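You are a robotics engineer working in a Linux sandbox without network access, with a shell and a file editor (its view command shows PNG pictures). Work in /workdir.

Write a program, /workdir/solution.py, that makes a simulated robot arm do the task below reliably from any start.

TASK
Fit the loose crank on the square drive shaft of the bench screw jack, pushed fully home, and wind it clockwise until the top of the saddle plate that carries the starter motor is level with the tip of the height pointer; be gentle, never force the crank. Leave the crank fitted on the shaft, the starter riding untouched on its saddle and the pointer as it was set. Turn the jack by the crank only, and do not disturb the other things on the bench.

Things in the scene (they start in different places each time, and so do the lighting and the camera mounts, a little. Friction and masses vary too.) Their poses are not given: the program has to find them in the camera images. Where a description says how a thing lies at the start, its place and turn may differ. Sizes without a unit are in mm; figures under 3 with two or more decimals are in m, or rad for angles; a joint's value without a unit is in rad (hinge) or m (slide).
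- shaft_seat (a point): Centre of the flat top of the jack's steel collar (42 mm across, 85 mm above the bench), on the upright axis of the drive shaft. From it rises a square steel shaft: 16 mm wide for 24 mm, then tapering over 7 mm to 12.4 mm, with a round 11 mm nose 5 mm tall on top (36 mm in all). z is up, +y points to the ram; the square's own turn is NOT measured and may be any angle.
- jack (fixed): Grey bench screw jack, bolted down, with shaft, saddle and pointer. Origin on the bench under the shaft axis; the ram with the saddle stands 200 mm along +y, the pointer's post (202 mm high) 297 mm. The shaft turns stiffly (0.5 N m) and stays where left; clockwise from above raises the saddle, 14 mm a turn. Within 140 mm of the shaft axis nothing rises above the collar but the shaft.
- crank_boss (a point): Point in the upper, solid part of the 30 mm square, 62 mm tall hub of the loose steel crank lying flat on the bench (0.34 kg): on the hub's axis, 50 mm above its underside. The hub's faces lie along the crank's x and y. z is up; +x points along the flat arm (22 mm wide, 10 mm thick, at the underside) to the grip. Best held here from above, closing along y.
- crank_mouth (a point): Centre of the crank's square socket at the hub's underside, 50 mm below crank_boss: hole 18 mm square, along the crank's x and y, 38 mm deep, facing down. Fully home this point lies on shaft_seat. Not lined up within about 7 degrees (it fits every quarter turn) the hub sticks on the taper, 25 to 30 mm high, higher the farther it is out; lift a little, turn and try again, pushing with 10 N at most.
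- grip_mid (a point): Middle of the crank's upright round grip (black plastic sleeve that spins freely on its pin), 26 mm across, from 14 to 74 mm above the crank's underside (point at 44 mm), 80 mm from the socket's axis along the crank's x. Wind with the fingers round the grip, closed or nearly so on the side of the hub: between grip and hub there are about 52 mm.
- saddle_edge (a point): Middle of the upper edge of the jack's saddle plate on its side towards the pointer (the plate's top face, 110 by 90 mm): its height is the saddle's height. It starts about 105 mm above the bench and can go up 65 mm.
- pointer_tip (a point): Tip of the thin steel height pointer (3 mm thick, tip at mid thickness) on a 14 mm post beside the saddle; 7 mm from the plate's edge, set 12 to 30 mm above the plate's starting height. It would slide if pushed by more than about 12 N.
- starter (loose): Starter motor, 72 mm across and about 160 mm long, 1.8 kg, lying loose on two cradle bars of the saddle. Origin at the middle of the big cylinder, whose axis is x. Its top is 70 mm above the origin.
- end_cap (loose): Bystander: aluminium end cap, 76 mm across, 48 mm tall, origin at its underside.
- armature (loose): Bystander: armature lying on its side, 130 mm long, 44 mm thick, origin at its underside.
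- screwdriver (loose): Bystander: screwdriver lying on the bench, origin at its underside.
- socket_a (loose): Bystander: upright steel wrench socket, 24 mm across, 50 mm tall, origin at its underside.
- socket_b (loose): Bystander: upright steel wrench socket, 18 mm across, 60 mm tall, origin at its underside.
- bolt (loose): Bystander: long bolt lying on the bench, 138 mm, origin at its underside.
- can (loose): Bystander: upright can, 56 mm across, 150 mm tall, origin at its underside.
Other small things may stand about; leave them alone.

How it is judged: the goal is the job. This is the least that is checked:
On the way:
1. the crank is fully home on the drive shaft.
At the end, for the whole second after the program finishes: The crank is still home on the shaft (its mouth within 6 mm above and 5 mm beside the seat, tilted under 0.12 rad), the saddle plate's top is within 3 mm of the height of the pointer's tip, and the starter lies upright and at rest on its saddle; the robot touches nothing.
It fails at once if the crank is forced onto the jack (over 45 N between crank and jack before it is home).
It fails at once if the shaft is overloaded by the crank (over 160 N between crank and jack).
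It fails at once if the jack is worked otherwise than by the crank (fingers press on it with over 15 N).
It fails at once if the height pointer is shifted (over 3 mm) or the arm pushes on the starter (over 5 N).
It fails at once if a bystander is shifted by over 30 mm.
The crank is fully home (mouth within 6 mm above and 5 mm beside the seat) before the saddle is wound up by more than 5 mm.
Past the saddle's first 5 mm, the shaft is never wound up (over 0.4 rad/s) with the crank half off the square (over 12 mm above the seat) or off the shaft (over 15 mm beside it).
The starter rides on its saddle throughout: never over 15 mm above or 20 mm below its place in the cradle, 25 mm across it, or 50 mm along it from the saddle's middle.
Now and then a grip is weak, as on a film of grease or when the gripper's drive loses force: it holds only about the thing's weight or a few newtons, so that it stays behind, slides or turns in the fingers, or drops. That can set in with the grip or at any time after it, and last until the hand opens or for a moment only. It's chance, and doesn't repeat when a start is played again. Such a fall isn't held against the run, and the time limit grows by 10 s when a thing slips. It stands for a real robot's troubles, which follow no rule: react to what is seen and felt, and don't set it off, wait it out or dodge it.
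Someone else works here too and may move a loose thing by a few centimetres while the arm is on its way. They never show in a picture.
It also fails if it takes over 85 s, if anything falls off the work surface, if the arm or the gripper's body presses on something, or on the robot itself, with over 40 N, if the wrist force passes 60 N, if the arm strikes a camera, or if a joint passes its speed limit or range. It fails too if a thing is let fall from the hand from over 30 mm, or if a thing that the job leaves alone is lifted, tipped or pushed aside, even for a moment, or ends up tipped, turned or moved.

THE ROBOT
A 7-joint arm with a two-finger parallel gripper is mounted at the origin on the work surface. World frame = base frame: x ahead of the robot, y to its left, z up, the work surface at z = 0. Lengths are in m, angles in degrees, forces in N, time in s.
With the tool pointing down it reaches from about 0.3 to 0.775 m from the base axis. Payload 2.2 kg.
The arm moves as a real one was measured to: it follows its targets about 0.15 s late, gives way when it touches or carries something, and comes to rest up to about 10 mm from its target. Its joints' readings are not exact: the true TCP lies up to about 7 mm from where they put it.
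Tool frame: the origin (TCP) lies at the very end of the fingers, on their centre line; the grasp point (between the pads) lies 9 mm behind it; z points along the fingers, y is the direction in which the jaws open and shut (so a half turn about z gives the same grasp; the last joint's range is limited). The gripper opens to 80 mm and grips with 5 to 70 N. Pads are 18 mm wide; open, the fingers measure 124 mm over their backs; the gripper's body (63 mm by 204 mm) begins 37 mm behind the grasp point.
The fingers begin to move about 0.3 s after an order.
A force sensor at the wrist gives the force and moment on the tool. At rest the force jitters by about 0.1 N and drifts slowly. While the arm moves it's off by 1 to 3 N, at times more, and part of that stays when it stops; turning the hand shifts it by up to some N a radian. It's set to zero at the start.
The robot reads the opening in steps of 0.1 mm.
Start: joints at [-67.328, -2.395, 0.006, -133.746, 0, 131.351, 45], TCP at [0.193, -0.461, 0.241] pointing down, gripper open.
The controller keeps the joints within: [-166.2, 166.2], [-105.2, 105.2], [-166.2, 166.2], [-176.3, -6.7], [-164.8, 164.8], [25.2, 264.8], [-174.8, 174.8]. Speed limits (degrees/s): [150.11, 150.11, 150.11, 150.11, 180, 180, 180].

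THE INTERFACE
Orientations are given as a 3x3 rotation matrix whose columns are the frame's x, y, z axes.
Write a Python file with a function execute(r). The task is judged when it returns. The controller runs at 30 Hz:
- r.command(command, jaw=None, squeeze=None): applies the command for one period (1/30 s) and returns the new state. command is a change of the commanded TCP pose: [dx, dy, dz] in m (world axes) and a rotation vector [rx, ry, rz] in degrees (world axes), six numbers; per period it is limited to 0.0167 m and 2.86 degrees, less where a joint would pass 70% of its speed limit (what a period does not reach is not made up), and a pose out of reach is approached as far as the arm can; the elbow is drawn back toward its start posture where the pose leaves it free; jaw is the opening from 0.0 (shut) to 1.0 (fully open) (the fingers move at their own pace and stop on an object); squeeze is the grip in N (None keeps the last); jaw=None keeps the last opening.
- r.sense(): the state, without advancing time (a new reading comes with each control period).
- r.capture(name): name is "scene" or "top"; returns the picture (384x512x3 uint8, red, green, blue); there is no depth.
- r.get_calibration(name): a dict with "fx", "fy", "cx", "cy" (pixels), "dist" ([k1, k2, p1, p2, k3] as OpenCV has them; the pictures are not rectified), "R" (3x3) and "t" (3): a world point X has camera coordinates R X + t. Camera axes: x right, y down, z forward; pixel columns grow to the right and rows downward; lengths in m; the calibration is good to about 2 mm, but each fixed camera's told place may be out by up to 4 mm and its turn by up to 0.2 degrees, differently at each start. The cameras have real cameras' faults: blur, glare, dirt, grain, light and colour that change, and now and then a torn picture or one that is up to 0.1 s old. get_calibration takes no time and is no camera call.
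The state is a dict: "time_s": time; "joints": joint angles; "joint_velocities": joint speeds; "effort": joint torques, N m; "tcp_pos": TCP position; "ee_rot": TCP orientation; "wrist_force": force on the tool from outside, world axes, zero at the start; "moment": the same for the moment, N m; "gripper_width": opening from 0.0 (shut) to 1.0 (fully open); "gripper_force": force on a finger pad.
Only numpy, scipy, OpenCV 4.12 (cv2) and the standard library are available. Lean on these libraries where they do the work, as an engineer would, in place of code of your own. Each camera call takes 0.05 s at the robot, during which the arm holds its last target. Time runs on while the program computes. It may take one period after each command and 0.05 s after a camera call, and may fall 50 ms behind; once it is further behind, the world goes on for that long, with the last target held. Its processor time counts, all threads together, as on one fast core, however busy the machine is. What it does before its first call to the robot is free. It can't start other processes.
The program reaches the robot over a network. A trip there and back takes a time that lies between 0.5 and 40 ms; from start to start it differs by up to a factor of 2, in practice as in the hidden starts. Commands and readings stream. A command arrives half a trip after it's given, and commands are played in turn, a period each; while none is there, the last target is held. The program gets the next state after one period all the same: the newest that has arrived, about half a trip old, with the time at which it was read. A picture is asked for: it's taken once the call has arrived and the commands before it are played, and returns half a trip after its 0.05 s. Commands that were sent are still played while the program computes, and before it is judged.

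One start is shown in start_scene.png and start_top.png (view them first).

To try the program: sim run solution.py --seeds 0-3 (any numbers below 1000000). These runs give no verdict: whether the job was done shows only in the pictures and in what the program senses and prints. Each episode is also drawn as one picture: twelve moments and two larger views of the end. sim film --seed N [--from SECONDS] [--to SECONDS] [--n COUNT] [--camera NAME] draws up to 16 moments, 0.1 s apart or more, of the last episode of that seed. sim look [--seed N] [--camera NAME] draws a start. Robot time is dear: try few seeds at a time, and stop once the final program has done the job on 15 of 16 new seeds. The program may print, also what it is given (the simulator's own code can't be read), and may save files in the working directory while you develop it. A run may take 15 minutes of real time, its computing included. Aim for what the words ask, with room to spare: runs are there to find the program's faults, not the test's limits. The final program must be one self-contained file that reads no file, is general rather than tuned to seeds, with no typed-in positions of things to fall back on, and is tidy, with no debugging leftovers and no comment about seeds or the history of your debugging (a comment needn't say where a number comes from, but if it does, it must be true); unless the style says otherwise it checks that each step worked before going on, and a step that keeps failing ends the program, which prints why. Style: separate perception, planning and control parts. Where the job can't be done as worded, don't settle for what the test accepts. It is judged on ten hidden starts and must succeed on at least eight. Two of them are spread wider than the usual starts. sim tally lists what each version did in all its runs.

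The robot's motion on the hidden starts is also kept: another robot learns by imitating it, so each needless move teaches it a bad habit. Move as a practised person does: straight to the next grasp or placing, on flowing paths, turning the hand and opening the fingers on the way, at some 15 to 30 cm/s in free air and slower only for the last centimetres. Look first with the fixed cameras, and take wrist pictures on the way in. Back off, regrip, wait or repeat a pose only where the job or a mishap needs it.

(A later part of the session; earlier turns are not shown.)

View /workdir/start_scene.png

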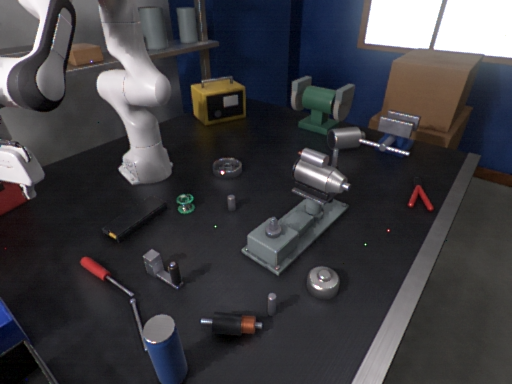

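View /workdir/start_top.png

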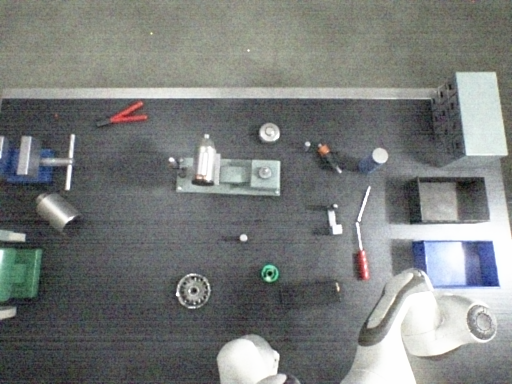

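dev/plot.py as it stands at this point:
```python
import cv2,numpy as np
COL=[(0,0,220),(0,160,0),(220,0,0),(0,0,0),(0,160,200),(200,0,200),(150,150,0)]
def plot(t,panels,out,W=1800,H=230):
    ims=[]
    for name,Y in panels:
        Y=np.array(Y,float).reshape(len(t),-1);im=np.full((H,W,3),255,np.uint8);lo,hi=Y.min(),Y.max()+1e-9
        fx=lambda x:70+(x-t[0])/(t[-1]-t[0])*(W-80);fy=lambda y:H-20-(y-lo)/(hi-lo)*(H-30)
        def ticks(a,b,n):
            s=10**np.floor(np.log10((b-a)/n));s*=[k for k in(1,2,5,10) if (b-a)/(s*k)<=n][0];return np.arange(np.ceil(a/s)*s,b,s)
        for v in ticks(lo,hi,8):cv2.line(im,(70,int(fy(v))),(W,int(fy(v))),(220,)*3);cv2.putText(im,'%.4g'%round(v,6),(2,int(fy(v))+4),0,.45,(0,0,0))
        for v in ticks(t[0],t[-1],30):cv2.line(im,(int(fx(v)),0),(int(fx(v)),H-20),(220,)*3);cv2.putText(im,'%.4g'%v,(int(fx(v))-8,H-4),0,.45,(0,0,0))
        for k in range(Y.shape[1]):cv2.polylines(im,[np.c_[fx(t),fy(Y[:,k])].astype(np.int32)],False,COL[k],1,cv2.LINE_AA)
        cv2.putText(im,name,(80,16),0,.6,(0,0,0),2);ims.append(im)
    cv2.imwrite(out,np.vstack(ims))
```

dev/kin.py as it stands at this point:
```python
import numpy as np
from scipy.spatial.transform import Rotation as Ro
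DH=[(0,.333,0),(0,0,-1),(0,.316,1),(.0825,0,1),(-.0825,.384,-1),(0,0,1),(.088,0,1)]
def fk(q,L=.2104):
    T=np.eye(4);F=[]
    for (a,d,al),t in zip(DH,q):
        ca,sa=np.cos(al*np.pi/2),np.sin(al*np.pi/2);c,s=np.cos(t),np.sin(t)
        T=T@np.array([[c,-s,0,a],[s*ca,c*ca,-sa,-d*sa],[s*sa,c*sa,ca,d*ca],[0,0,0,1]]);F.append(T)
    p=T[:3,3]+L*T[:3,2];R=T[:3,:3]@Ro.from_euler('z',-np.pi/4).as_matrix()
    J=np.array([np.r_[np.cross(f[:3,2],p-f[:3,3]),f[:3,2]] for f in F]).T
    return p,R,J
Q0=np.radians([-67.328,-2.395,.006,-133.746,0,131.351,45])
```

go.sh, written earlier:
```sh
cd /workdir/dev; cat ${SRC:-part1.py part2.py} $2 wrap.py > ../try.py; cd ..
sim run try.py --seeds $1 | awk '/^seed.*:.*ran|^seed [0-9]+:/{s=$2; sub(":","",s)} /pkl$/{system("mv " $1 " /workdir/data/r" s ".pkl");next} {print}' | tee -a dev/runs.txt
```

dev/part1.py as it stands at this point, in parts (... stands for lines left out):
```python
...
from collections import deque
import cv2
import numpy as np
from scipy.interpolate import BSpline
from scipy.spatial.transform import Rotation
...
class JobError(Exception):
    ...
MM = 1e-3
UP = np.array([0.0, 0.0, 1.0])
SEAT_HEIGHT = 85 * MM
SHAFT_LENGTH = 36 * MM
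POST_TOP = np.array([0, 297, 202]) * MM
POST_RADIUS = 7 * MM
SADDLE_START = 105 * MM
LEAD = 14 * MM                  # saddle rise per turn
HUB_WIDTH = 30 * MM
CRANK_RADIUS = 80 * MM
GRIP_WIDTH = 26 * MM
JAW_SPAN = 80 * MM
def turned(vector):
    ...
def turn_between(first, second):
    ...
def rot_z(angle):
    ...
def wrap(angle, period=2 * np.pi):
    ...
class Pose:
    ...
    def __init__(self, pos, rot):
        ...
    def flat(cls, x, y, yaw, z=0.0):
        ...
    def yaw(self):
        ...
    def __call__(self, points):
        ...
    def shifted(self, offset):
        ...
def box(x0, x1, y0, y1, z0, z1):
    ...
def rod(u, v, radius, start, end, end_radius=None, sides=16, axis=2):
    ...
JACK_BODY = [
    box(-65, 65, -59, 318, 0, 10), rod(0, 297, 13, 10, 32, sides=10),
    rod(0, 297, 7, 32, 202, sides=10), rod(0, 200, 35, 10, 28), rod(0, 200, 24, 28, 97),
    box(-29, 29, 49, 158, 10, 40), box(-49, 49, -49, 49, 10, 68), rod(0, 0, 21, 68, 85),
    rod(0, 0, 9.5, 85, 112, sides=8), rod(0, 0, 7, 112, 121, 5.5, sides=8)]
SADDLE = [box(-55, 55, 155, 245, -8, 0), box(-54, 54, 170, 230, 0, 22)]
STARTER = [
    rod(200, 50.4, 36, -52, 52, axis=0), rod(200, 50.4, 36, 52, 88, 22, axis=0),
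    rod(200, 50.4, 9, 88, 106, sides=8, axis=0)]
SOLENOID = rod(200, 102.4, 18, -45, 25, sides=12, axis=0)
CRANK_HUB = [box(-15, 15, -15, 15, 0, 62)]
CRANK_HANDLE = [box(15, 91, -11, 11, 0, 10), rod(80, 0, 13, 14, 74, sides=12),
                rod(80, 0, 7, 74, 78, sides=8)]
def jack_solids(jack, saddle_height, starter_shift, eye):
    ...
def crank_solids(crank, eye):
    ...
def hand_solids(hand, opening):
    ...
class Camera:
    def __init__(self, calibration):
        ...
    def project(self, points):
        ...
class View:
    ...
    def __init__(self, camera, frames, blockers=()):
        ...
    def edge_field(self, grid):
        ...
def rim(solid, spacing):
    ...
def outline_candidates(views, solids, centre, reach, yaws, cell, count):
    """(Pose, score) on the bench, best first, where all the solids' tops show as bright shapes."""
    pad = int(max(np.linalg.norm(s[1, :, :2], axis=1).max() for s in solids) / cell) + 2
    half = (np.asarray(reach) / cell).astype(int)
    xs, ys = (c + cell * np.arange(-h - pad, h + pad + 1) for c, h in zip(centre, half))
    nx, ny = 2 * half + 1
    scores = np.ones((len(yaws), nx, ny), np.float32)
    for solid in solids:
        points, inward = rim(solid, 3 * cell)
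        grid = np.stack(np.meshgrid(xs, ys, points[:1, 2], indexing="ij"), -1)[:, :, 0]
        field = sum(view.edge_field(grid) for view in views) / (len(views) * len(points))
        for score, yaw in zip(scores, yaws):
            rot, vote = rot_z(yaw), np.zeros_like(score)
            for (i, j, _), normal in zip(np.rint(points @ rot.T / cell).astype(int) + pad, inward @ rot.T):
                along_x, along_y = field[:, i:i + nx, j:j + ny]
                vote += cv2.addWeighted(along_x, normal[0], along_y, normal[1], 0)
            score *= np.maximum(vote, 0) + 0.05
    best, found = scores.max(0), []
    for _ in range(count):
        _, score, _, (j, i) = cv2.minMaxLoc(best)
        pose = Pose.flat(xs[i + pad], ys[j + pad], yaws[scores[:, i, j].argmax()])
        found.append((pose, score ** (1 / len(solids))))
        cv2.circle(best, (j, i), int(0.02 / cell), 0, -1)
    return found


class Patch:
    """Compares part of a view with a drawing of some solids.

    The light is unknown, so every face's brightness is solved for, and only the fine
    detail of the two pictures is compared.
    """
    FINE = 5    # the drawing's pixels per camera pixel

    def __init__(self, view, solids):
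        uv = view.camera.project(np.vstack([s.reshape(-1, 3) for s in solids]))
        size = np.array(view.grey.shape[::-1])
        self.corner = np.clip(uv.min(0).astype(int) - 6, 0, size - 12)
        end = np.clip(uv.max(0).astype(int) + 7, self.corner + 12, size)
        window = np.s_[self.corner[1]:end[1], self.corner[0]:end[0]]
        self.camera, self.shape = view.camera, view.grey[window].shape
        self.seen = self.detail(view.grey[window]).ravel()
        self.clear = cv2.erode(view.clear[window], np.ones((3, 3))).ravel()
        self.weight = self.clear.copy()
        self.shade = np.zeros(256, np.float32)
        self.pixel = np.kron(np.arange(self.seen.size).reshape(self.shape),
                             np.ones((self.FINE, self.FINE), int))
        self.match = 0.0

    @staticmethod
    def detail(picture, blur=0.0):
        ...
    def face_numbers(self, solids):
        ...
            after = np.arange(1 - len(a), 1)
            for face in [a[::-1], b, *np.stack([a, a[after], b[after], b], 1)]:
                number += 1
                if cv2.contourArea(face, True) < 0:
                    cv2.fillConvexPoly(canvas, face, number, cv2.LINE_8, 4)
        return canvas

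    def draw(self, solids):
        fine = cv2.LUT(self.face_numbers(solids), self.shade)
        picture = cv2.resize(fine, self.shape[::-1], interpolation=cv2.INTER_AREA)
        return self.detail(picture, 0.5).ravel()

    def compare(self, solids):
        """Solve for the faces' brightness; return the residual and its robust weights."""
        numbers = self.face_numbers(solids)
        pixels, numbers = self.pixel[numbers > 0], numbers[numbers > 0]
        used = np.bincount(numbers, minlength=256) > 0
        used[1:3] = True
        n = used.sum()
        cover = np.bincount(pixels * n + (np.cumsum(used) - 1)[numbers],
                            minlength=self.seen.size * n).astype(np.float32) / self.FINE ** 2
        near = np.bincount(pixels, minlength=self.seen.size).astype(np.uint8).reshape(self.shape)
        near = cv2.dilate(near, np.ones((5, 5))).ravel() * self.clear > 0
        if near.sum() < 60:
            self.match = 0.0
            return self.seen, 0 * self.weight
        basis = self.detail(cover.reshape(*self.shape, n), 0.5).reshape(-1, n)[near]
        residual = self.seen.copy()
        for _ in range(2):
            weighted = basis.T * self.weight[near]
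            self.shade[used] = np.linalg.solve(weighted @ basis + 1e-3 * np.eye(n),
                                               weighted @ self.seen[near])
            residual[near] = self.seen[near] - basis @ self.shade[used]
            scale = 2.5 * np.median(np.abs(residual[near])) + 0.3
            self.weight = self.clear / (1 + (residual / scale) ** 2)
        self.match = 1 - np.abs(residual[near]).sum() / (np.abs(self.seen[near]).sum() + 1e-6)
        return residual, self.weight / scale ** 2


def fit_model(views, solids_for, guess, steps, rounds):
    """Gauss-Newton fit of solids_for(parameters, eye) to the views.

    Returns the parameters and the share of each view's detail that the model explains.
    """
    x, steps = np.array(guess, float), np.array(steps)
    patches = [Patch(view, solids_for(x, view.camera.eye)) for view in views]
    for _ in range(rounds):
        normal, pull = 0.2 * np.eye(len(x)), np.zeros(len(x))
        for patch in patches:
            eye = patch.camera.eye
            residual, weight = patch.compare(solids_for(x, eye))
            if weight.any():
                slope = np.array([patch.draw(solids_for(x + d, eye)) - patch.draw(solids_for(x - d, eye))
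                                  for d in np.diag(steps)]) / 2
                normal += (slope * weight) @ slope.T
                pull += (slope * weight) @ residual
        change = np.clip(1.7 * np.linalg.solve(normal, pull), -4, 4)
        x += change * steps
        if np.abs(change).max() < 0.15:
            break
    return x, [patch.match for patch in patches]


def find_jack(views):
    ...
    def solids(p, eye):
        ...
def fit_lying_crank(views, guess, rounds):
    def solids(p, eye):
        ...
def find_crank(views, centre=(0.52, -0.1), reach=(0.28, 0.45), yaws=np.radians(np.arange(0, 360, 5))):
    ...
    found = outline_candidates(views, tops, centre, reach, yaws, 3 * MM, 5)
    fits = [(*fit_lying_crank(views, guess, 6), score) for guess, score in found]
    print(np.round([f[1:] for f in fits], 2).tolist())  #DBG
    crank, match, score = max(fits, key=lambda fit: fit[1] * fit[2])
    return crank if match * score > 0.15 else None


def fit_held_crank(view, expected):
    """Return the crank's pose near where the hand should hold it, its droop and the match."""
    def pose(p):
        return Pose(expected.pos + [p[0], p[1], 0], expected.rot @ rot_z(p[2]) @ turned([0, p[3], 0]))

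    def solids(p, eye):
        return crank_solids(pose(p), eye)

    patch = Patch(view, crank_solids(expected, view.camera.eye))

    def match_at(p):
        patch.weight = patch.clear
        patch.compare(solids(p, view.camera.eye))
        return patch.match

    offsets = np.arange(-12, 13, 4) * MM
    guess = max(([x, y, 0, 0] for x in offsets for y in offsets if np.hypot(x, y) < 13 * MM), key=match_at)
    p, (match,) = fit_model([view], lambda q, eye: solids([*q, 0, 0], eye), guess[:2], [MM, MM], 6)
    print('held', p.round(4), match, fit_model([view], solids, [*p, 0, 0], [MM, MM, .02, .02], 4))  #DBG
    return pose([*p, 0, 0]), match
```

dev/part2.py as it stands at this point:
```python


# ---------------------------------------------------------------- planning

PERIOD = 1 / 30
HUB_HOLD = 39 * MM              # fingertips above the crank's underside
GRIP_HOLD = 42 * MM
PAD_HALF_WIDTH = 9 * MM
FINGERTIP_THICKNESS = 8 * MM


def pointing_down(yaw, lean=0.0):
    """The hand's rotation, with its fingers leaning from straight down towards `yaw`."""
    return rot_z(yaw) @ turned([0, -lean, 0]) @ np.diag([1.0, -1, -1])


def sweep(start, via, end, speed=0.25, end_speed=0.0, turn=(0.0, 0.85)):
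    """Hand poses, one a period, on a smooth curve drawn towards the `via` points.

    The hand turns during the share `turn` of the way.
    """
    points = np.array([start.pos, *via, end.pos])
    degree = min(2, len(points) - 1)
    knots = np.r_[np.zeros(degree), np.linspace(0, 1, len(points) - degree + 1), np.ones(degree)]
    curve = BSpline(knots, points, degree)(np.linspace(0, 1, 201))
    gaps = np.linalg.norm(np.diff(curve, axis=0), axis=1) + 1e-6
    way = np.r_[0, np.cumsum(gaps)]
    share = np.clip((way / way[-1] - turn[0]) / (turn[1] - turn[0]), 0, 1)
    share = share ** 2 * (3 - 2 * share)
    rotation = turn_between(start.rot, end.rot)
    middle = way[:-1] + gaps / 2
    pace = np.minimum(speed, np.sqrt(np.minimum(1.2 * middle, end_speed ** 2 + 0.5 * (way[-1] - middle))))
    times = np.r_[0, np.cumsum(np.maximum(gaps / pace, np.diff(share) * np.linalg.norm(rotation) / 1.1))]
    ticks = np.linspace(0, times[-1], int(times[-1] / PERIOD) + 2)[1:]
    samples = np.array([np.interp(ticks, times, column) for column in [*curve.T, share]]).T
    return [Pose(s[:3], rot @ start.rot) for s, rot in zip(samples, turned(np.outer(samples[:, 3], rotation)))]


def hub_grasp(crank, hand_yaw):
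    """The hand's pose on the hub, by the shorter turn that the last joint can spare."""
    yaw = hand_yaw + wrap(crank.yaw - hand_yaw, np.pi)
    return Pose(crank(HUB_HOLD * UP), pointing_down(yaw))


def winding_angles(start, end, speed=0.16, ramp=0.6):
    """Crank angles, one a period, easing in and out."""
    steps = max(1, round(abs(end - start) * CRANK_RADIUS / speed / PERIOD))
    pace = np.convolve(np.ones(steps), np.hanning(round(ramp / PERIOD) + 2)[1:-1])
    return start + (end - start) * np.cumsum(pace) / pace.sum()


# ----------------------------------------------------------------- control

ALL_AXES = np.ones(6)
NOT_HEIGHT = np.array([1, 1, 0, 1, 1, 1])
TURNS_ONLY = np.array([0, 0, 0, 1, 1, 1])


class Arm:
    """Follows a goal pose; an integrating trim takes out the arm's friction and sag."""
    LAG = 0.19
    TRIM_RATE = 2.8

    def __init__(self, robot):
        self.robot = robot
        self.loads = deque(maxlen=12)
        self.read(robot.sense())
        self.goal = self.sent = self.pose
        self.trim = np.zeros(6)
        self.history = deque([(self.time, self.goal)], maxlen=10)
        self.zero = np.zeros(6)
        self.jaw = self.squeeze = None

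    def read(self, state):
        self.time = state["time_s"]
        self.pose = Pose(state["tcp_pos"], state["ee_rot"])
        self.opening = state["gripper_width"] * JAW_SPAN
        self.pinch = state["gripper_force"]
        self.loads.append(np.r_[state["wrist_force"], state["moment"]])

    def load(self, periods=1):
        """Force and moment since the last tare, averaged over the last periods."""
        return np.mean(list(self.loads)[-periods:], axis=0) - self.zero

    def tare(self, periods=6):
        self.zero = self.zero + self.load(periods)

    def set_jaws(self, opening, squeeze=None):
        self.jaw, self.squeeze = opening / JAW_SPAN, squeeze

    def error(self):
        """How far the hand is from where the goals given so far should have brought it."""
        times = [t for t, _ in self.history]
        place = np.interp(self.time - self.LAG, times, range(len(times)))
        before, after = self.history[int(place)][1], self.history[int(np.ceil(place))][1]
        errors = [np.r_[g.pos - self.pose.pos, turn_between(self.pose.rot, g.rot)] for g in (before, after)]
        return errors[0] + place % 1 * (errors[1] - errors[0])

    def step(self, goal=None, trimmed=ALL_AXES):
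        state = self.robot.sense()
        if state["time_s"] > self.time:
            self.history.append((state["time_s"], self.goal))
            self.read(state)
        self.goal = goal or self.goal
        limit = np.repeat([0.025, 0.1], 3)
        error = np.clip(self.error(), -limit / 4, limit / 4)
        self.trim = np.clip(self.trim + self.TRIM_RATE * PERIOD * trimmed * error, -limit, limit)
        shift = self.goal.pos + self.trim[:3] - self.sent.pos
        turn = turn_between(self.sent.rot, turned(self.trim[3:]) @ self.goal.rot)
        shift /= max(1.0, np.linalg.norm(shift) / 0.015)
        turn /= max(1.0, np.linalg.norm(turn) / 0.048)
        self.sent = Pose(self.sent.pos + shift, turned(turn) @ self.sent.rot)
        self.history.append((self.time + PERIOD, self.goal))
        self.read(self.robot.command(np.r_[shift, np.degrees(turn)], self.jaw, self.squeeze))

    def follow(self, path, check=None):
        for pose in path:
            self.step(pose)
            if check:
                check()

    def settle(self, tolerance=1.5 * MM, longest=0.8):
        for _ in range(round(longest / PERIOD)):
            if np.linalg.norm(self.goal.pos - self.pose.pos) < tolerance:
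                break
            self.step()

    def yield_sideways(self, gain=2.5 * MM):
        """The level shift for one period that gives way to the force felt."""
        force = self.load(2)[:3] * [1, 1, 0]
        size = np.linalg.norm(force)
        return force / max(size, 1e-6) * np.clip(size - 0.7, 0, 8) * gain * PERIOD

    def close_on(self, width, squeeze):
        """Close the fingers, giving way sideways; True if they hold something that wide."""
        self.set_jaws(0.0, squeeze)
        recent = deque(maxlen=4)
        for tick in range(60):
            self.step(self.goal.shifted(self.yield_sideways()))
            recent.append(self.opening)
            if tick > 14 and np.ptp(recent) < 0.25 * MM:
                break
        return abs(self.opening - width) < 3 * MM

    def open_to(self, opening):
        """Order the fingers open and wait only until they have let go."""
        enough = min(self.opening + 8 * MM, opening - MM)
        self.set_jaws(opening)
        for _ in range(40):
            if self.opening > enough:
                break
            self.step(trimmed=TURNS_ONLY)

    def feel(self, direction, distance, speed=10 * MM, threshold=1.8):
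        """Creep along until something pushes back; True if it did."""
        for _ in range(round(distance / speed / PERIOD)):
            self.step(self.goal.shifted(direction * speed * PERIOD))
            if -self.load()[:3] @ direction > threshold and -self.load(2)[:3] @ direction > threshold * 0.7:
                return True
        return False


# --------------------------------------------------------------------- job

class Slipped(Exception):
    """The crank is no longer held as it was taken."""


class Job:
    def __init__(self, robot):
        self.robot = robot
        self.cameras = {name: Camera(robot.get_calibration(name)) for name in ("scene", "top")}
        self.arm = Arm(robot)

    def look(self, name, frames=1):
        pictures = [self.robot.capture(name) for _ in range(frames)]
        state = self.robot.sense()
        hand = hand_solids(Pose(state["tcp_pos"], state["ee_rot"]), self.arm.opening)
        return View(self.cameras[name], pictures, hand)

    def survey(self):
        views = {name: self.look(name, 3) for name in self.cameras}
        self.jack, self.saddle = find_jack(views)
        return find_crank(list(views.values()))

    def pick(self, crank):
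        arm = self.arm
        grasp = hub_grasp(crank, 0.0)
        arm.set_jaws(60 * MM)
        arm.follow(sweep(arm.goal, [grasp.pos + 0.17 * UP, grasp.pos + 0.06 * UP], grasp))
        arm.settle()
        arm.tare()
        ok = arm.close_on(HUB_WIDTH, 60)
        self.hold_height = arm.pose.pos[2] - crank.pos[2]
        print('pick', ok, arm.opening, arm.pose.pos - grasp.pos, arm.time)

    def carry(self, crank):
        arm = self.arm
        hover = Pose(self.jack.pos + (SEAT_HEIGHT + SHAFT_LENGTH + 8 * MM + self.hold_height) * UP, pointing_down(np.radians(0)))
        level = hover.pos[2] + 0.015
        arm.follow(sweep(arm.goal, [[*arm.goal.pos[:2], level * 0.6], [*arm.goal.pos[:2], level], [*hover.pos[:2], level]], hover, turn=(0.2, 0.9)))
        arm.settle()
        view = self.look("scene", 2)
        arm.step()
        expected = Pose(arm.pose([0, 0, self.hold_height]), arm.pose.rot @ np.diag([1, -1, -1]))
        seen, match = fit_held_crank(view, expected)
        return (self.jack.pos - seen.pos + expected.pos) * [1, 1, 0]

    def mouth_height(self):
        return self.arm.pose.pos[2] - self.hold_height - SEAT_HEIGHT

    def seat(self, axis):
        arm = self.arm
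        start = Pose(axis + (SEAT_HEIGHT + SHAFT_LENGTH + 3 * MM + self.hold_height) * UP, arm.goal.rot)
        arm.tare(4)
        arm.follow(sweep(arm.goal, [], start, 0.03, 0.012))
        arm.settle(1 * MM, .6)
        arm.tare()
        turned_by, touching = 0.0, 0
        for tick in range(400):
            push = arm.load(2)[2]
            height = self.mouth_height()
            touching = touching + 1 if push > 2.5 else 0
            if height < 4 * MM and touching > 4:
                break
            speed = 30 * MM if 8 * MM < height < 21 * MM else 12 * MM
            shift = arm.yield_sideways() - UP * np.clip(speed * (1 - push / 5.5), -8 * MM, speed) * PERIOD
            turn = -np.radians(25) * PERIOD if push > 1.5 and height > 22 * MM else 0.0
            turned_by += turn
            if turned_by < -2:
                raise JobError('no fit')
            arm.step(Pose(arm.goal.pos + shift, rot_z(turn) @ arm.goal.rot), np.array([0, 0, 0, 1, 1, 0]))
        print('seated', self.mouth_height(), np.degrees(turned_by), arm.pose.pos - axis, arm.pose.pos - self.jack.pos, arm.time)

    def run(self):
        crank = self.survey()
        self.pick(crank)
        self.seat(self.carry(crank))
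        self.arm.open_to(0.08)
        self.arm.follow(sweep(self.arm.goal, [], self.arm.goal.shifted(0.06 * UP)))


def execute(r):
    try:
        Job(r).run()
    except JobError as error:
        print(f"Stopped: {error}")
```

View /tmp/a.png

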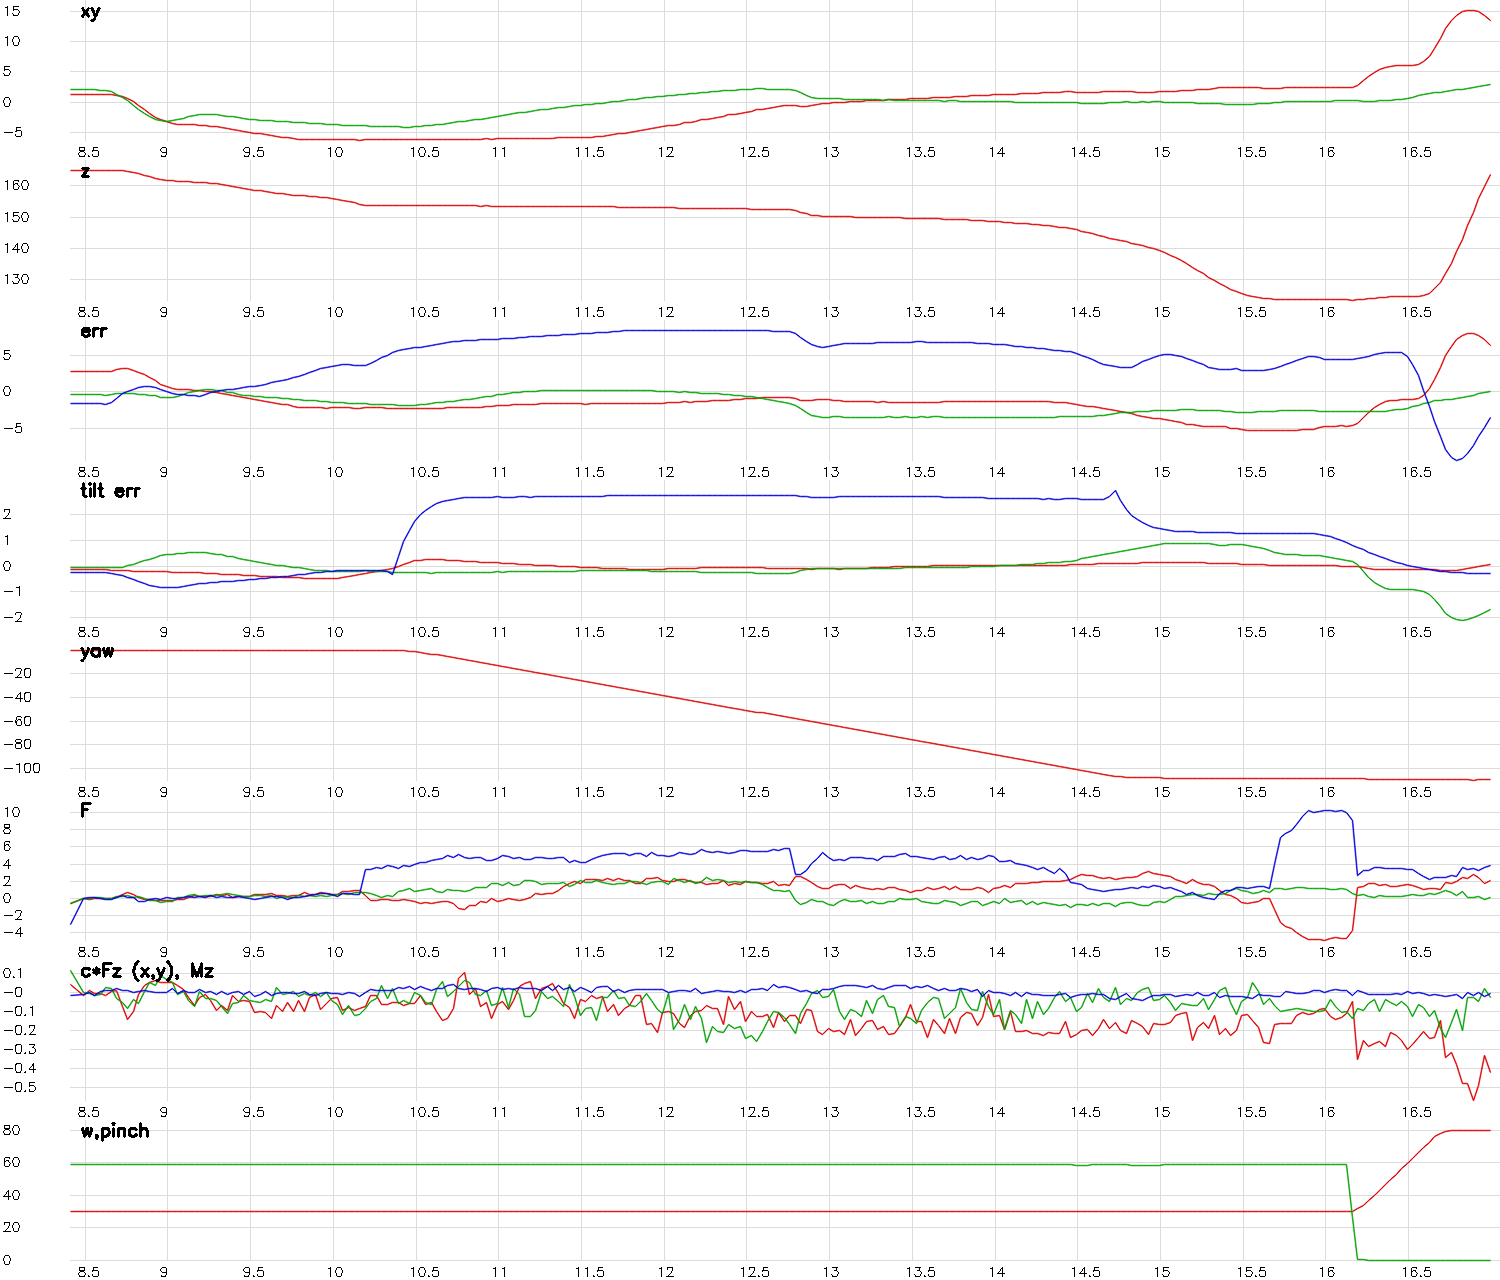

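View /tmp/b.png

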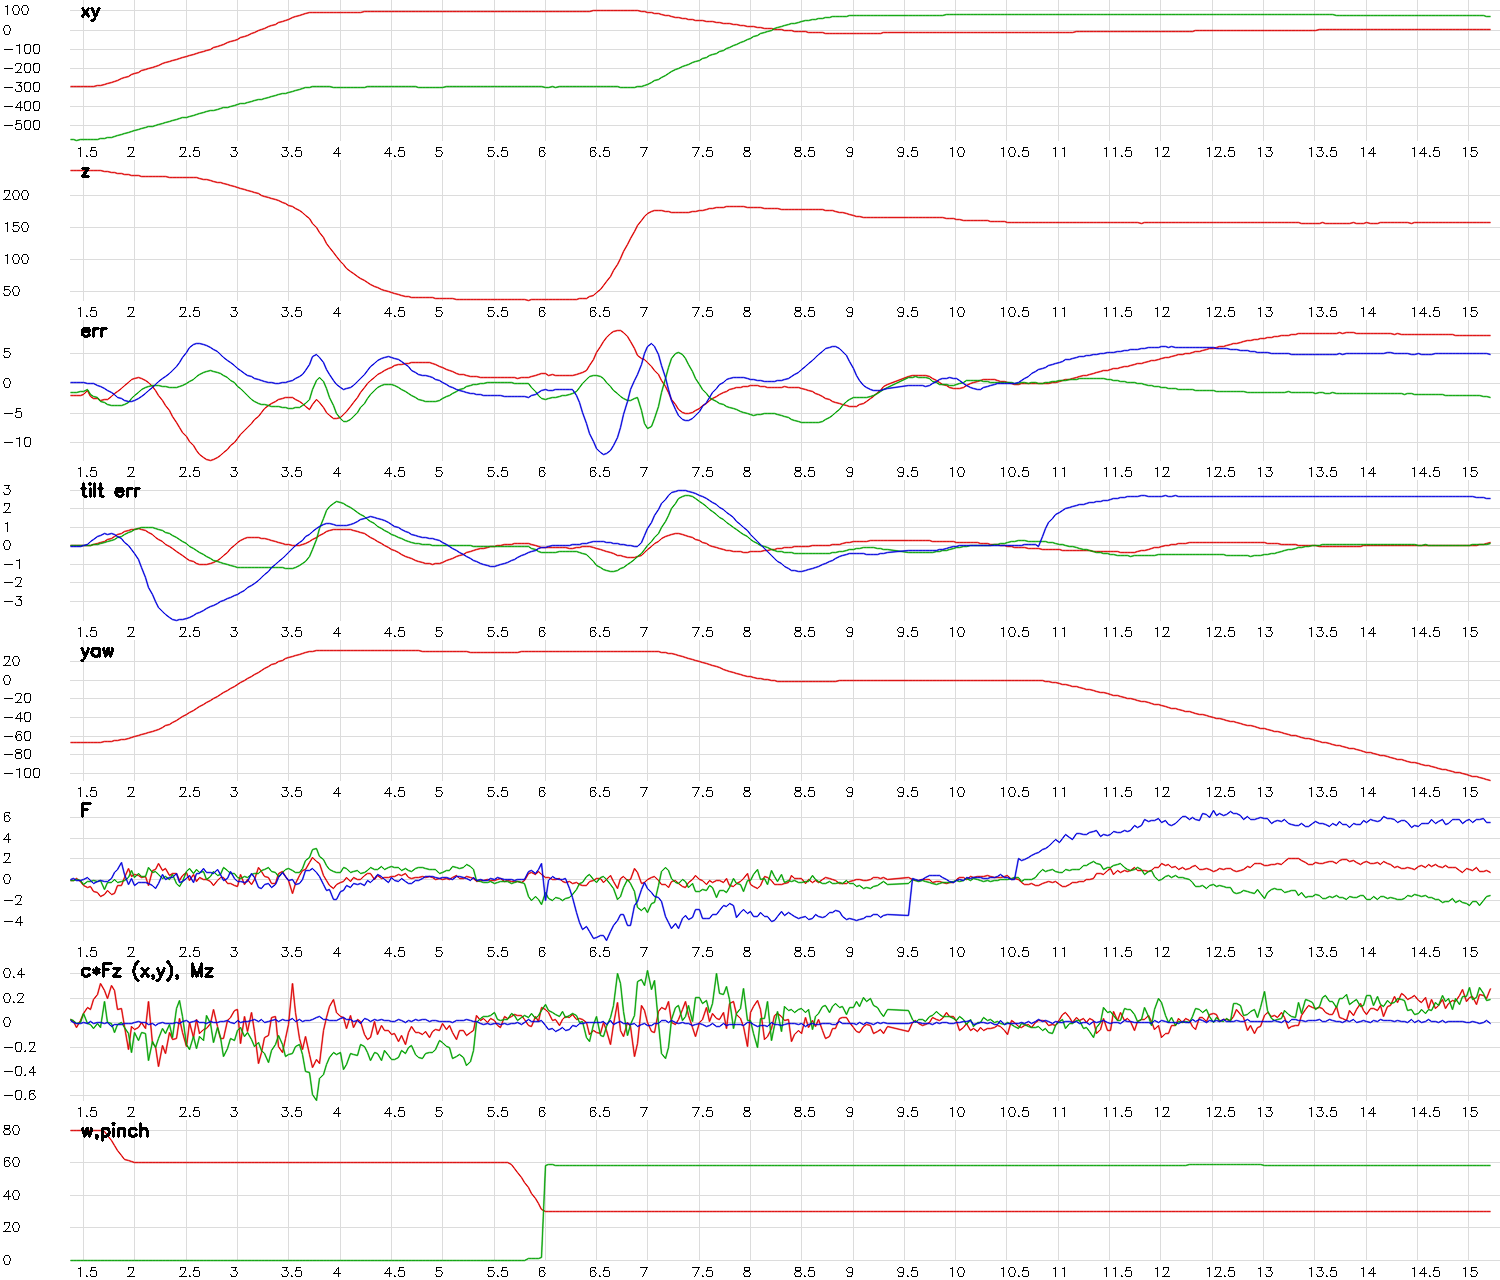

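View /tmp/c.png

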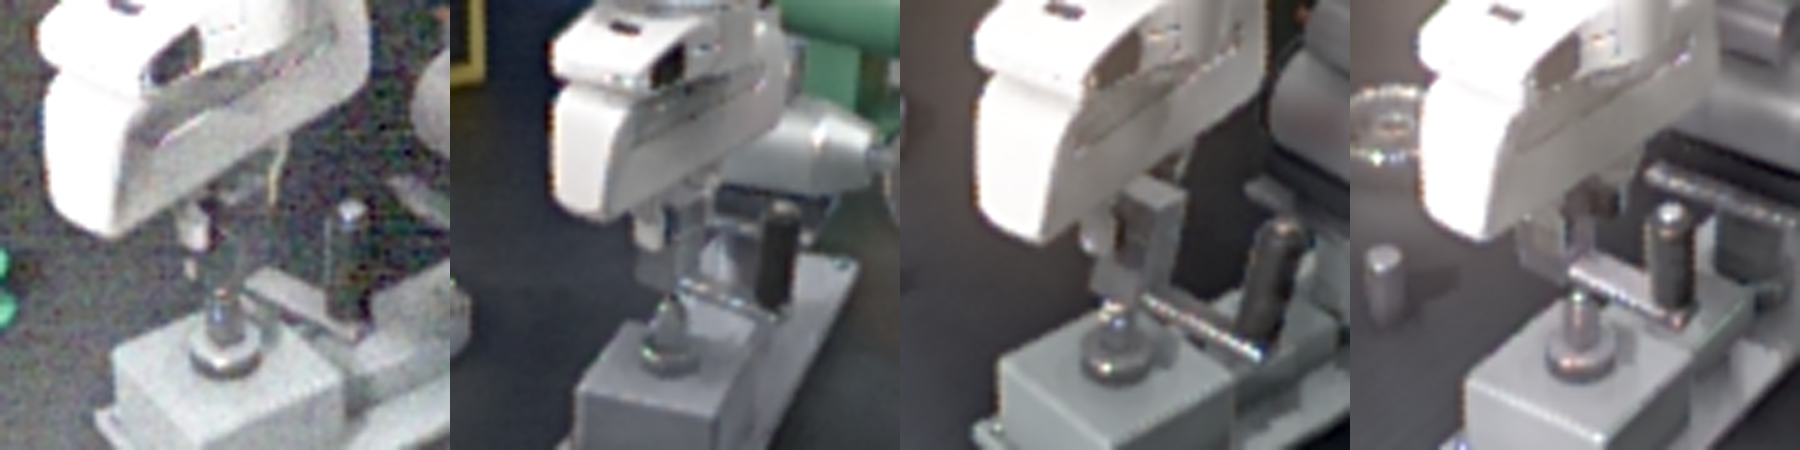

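```bash
cd /workdir/dev; python3 - <<'E'
from plot import *;import pickle
P=[]
T=np.arange(1.5,17.4,1/30)
for s in range(4):
    L=pickle.load(open(f'../data/r{s}.pkl','rb'))['log'];g=lambda k:np.array([x[k] for x in L]);t=g('time_s');F=g('wrist_force');M=g('moment')
    f=lambda Y:np.array([np.interp(T,t,y) for y in Y.T]).T
    P+=[(f'{s} F',f(F[:,:2])),(f'{s} M/r',f(np.c_[-M[:,1],M[:,0]]/.258))]
    if s>1:print(g('tcp_pos')[np.searchsorted(t,[3.0,2.1][s-2])]-g('tcp_pos')[np.searchsorted(t,5)])
plot(T,P,'/tmp/a.png',W=1500,H=160)
E
```

View /tmp/a.png

```text
[-0.05962131 -0.02835147  0.15536344]
[-0.15593759 -0.14955575  0.188662  ]
```

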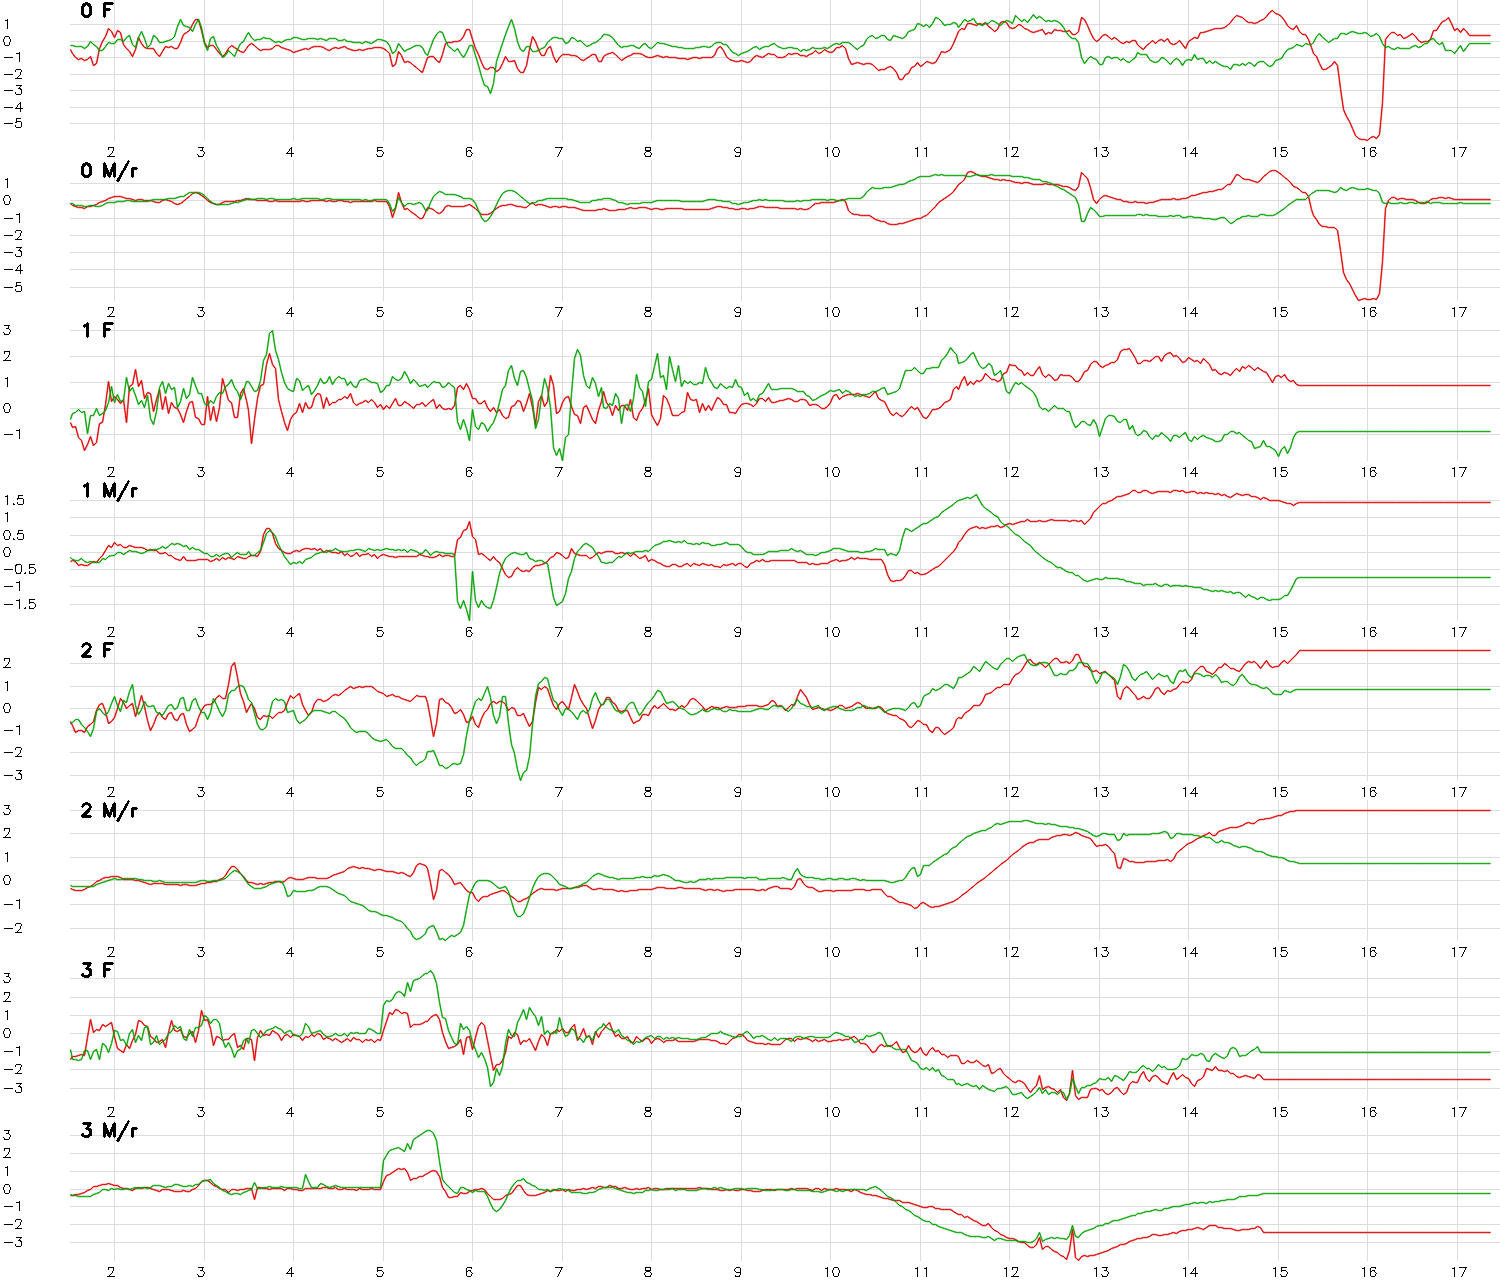

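```bash
cd /workdir/dev; python3 - <<'E'
s=open('part1.py').read()
def rep(a,b):
    global s
    assert a in s,a
    s=s.replace(a,b)
rep('''    detail of the two pictures is compared.
''','''    detail of the two pictures is compared. An earlier picture may serve as the backdrop.
''')
rep("def __init__(self, view, solids):","def __init__(self, view, solids, backdrop=None):")
rep("        self.match = 0.0\n\n","""        self.backdrop = np.zeros(self.shape, np.float32) if backdrop is None else backdrop[window]
        self.backdrop_gain = 1.0
        self.match = 0.0

""")
rep('''        fine = cv2.LUT(self.face_numbers(solids), self.shade)
        picture = cv2.resize(fine, self.shape[::-1], interpolation=cv2.INTER_AREA)
        return self.detail(picture, 0.5).ravel()
''','''        numbers = self.face_numbers(solids)
        faces = self.detail(self.shrunk(cv2.LUT(numbers, self.shade)), 0.5).ravel()
        return faces + self.backdrop_gain * self.behind(numbers)
''')
rep("    def draw(self, solids):",'''    def shrunk(self, drawing):
        return cv2.resize(drawing.astype(np.float32), self.shape[::-1], interpolation=cv2.INTER_AREA)

    def behind(self, numbers):
        uncovered = cv2.GaussianBlur(self.shrunk(numbers == 0), (3, 3), 0.5)
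        return self.detail(self.backdrop * uncovered).ravel()

    def draw(self, solids):''')
rep("        pixels, numbers = self.pixel","        behind = self.behind(numbers)\n        pixels, numbers = self.pixel")
rep("basis = self.detail(cover.reshape(*self.shape, n), 0.5).reshape(-1, n)[near]","basis = np.c_[self.detail(cover.reshape(*self.shape, n), 0.5).reshape(-1, n), behind][near]")
rep('''            self.shade[used] = np.linalg.solve(weighted @ basis + 1e-3 * np.eye(n),
                                               weighted @ self.seen[near])
            residual[near] = self.seen[near] - basis @ self.shade[used]
''','''            shades = np.linalg.solve(weighted @ basis + 1e-3 * np.eye(n + 1), weighted @ self.seen[near])
            self.shade[used], self.backdrop_gain = shades[:-1], shades[-1]
            residual = self.seen - self.backdrop_gain * behind
            residual[near] = self.seen[near] - basis @ shades
''')
rep("        residual = self.seen.copy()\n","")
rep("guess, steps, rounds):","guess, steps, rounds, backdrop=None):")
rep("Patch(view, solids_for(x, view.camera.eye))","Patch(view, solids_for(x, view.camera.eye), backdrop)")
s=s[:s.index('def fit_held_crank')]+'''def fit_held_crank(view, backdrop, expected):
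    """Return the crank's level offset from where the hand should hold it, its droop and the match."""
    def solids(p, eye):
        droop = turned([0, p[2] if len(p) > 2 else 0, 0])
        return crank_solids(Pose(expected.pos + [p[0], p[1], 0], expected.rot @ droop), eye)

    patch = Patch(view, solids([0, 0], view.camera.eye), backdrop)

    def misfit(p):
        patch.weight = patch.clear
        return np.abs(patch.compare(solids(p, view.camera.eye))[0]) @ patch.clear

    offsets = np.arange(-12, 13, 4) * MM
    guess = min(([x, y] for x in offsets for y in offsets if np.hypot(x, y) < 13 * MM), key=misfit)
    offset, (match,) = fit_model([view], solids, guess, [MM, MM], 6, backdrop)
    droop = fit_model([view], solids, [*offset, 0], [MM, MM, 0.02], 4, backdrop)[0][2]
    return np.r_[offset, 0], droop, match
'''
open('part1.py','w').write(s)

s=open('part2.py').read()
rep('''    def yield_sideways(self, gain=2.5 * MM):
        """The level shift for one period that gives way to the force felt."""
        force = self.load(2)[:3] * [1, 1, 0]
        size = np.linalg.norm(force)
        return force / max(size, 1e-6) * np.clip(size - 0.7, 0, 8) * gain * PERIOD
''','''    def side_force(self):
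        """The force across the fingers, from the moment, which is far steadier than the force."""
        return np.cross(self.load()[3:], self.pose.rot[:, 2]) / self.SENSOR_LEVER

    def yield_sideways(self, gain=2.5 * MM):
        """The shift for one period that gives way to the force across the fingers."""
        force = self.side_force()
        size = np.linalg.norm(force)
        return force / max(size, 1e-6) * np.clip(size - 0.5, 0, 8) * gain * PERIOD
''')
rep("    TRIM_RATE = 2.8\n","    TRIM_RATE = 2.8\n    SENSOR_LEVER = 0.23\n")
rep("end_speed=0.0, turn","start_speed=0.0, end_speed=0.0, turn")
rep("np.minimum(1.2 * middle,","np.minimum(start_speed ** 2 + 1.0 * middle,")
s=s[:s.index('    def survey')]+'''    def survey(self):
        views = {name: self.look(name, 3) for name in self.cameras}
        self.jack, self.saddle = find_jack(views)
        self.backdrop = views["scene"].grey
        return find_crank(list(views.values()))

    def pick(self, crank):
        arm = self.arm
        grasp = hub_grasp(crank, 0.0)
        arm.set_jaws(60 * MM)
        arm.follow(sweep(arm.goal, [grasp.pos + 0.16 * UP], grasp.shifted(0.075 * UP), end_speed=0.08))
        crank = find_crank([self.look("scene")], crank.pos[:2], (0.06, 0.06), crank.yaw + np.radians(np.arange(-40, 41, 5))) or crank
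        print('moved', hub_grasp(crank, 0.0).pos - grasp.pos, crank.yaw - grasp.yaw)
        grasp = hub_grasp(crank, 0.0)
        arm.follow(sweep(arm.goal, [grasp.pos + 0.06 * UP, grasp.pos + 0.04 * UP], grasp, 0.12, start_speed=0.08, turn=(0, 0.5)))
        arm.tare(3)
        ok = arm.close_on(HUB_WIDTH, 60)
        self.hold_height = arm.pose.pos[2] - crank.pos[2]
        print('pick', ok, arm.opening, arm.pose.pos - grasp.pos, arm.time)

    def carry(self, crank):
        arm = self.arm
        sight = self.cameras["scene"].eye - self.jack.pos
        yaw = np.arctan2(sight[1], sight[0]) + np.pi / 2
        hover = Pose(self.jack.pos + (SEAT_HEIGHT + SHAFT_LENGTH + 10 * MM + self.hold_height) * UP, pointing_down(yaw))
        level = hover.pos[2] + 0.02
        arm.follow(sweep(arm.goal, [[*arm.goal.pos[:2], level], [*hover.pos[:2], level]], hover, turn=(0.2, 0.85)))
        arm.settle(2.5 * MM, 0.4)
        view = self.look("scene", 2)
        arm.step()
        expected = Pose(arm.pose([0, 0, self.hold_height]), arm.pose.rot @ np.diag([1, -1, -1]))
        offset, droop, match = fit_held_crank(view, self.backdrop, expected)
        print('held', offset.round(4), droop, match)
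        return self.jack.pos - offset

    def mouth_height(self):
        return self.arm.pose.pos[2] - self.hold_height - SEAT_HEIGHT

    def seat(self, axis):
        arm = self.arm
        start = Pose(axis + (SEAT_HEIGHT + SHAFT_LENGTH + 6 * MM + self.hold_height) * UP, arm.goal.rot)
        arm.tare(4)
        arm.follow(sweep(arm.goal, [], start, 0.03, end_speed=0.012))
        print('touch', arm.feel(-UP, 22 * MM), self.mouth_height(), arm.pose.pos - axis, arm.time)
        turned_by, touching, circled = 0.0, 0, 0.0
        for tick in range(400):
            push = arm.load(2)[2]
            height = self.mouth_height()
            touching = touching + 1 if push > 2.5 else 0
            if height < 4 * MM and touching > 4:
                break
            speed = 25 * MM if 10 * MM < height < 21 * MM else 12 * MM
            shift = -UP * np.clip(speed * (1 - push / 5.5), -8 * MM, speed) * PERIOD
            if height > 33.3 * MM:
                spiral = lambda a: min(1.5 * a, 2.5 + 0.4 * a) * MM * rot_z(a)[:, 0]
                more = circled + 3.0 * PERIOD
                arm.step(arm.goal.shifted(shift + spiral(more) - spiral(circled)), NOT_HEIGHT)
                circled = more
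                continue
            turn = -np.radians(30) * PERIOD if push > 1.5 and height > 22 * MM else 0.0
            turned_by += turn
            if turned_by < -2.4:
                raise JobError('no fit')
            arm.step(Pose(arm.goal.pos + shift + arm.yield_sideways(), rot_z(turn) @ arm.goal.rot), np.array([0, 0, 0, 1, 1, 0]))
        print('seated', self.mouth_height(), circled, np.degrees(turned_by), arm.pose.pos - axis, arm.pose.pos - self.jack.pos, arm.time)

    def gauge(self):
        arm = self.arm
        jack = Pose((self.jack.pos + arm.pose.pos * [1, 1, 0]) / 2, self.jack.rot)
        frame = Pose(jack(POST_TOP), rot_z(jack.yaw - np.radians(35)))
        rot = pointing_down(frame.yaw, np.radians(65))
        finger = np.array([-PAD_HALF_WIDTH, JAW_SPAN / 2, 0])
        self.frame, self.finger = frame, finger
        def at(*p):
            return Pose(frame(np.array(p) * MM) - rot @ finger, rot)
        def tip():
            return (arm.pose(finger) - frame.pos) @ frame.rot / MM
        self.at, self.tip = at, tip
        arm.open_to(0.08)
        above = at(2, 4, 11)
        arm.follow(sweep(arm.goal, [[*arm.goal.pos[:2], 0.33], [*at(-10, 10, 0).pos[:2], 0.31]], above, end_speed=0.01, turn=(0.12, 0.85)))
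        arm.feel(-UP, 3 * MM, threshold=9)
        arm.tare(4)
        ok = arm.feel(-UP, 20 * MM)
        print('post', ok, tip(), arm.time)
        top = tip()[2]
        for _ in range(70):
            shift = -UP * np.clip(10 * MM * (1 - arm.load(2)[2] / 2.5), -8 * MM, 10 * MM) - frame.rot[:, 1] * 10 * MM
            arm.step(arm.goal.shifted(shift * PERIOD), NOT_HEIGHT)
            if tip()[2] < top - 1.0:
                break
        print('edge', tip(), arm.time)
        side = tip()[1]
        arm.follow(sweep(arm.goal, [at(2, side, top - 10).pos], at(2, side, top - 46), 0.06, 0.01, 0.01))
        arm.tare(3)
        ok = arm.feel(-UP, 40 * MM)
        print('slider', ok, tip(), 'height', 202 + tip()[2] - top, arm.time)
        self.top, self.side = top, side
        self.extra()
        arm.follow(sweep(arm.goal, [at(-10, side - 5, top - 20).pos], at(-10, side - 5, 60)))

    def extra(self):
        pass

    def run(self):
        crank = self.survey()
        self.pick(crank)
        self.seat(self.carry(crank))
        self.gauge()


def execute(r):
    try:
        Job(r).run()
    except JobError as error:
        print(f"Stopped: {error}")
'''
open('part2.py','w').write(s)
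E
cat > ik.py <<'E'
from kin import *
exec(open('part1.py').read()+open('part2.py').read())
np.set_printoptions(precision=0,suppress=True)
def track(q,path):
    V=[];Q=[]
    for P in path:
        q0=q.copy()
        for _ in range(4):
            p,R,J=fk(q,.2192);e=np.r_[P.pos-p,turn_between(R,P.rot)];Ji=J.T@np.linalg.inv(J@J.T+1e-4*np.eye(6));q=q+Ji@e+.01*(np.eye(7)-Ji@J)@((Q0-q)*[0,0,1,0,0,0,0])
        V.append(np.abs(q-q0)*30);Q.append(q)
    return q,np.degrees(np.max(V,0))
for x,y,a in[(.5,-.06,-.29),(.47,.19,.27),(.61,.02,-.25),(.65,.13,.22),(.43,.21,-.19),(.68,.2,-.1),(.42,-.05,.35)]:
    j=Pose.flat(x,y,a);p,R,_=fk(Q0,.2192);A=Pose([x,y,.124],pointing_down(0));q,_=track(Q0,sweep(Pose(p,R),[],A))
    B=Pose(j([.02,.33,.14]),pointing_down(a-.61,1.134));q,v=track(q,sweep(A,[[x,y,.33],[*B.pos[:2],.31]],B,turn=(.12,.75)));print(x,y,a,np.degrees(q),v)
E
python3 ik.py; bash go.sh 0-1
```

```text
0.5 -0.06 -0.29 [  27.   40.   12. -100.  -80.  104.  182.] [ 48.  56.  30.  44.  96.  86. 137.]
0.47 0.19 0.27 [  56.   37.   12. -104.  -82.  106.  183.] [ 45.  50.  29.  35. 101.  72. 123.]
0.61 0.02 -0.25 [ 38.  61.  -0. -63. -70. 106. 165.] [ 35.  51.   8.  56.  79.  57. 112.]
0.65 0.13 0.22 [ 49.  46.  -1. -89. -84. 121. 174.] [ 39.  34.  16.  27. 107.  47. 127.]
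0.43 0.21 -0.19 [ 58.  64.   5. -56. -64.  87. 170.] [ 47.  65.  20.  74.  73.  67. 103.]
0.68 0.2 -0.1 [ 408.  452. -217. -355. -203.   96. -577.] [13203. 10592.  2101.  7276.  3983.  3423. 19974.]
0.42 -0.05 0.35 [ -29.  -66.  104. -163.  -12.  175.  155.] [ 20.  55.  99.  38.  16.  56. 100.]
seed 0: ran (26.48 s, 0.82 s of it while the program computed)
  peaks (forces smoothed over 0.04 s; joint_speed as a share of its limit): {'wrist_N': 6.85, 'joint_speed': 0.69}
  printed:
    [[0.43, 0.65], [0.18, 0.52], [0.15, 0.47], [0.18, 0.46], [0.11, 0.46]]
    [[0.38, 0.66], [0.08, 0.48], [0.18, 0.48], [0.17, 0.44], [0.12, 0.44]]
    moved [ 0.0002252  -0.00190146  0.        ] 0.013019046238353371
    pick True 0.029515527950310556 [ 0.00094789 -0.00149144  0.00096786] 4.8083
    held [-0.005   0.0073  0.    ] -0.0021125839516086572 0.48974300543280125
    touch True 0.036111407005602655 [ 0.00077167 -0.00031827  0.16107927] 9.2583
    seated 0.0004141878544472871 8.999999999999984 -61.000000000000064 [-0.00243576  0.00273477  0.12538205] [ 0.00259507 -0.00455615  0.12538205] 16.125
    post True [2.79204502 5.39314533 5.51391943] 20.2583
    edge [ 1.2114553  -6.440205    3.65767116] 21.325
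    slider True [  1.82988107  -6.11093735 -55.43413011] height 141.0519504621514 23.9917
seed 1: ran (27.36 s, 1.72 s of it while the program computed)
  peaks (forces smoothed over 0.04 s; joint_speed as a share of its limit): {'wrist_N': 10.25, 'joint_speed': 0.7}
  printed:
    [[0.59, 0.85], [0.27, 0.41], [0.15, 0.41], [0.18, 0.4], [0.19, 0.37]]
    [[0.56, 0.69], [0.03, 0.37], [0.25, 0.35], [0.17, 0.28], [0.17, 0.28]]
    moved [ 0.00039661 -0.00043614  0.        ] 0.0039713779030435825
    pick True 0.029962732919254657 [ 0.00155641 -0.00270773  0.00270933] 6.625
    held [-0.0145 -0.0064  0.    ] 0.004855032753311103 0.2714256542055513
    touch False 0.022197791593597513 [ 0.0005455  -0.000538    0.14890712] 12.725
    seated -0.009228355422906245 0.0 0.0 [0.00126655 0.00053297 0.11748097] [0.01574196 0.00698172 0.11748097] 15.0917
    post True [2.18370282 4.33344708 4.96600407] 19.425
    edge [  2.25475238 -14.1446699    3.31405299] 20.825
    slider True [  1.8788215  -15.21512461 -68.6105994 ] height 128.42339652115174 24.7917
seed 0 drawn, picture: /workdir/pics/film_34_0.png
seed 1 drawn, picture: /workdir/pics/film_34_1.png
2 run
```

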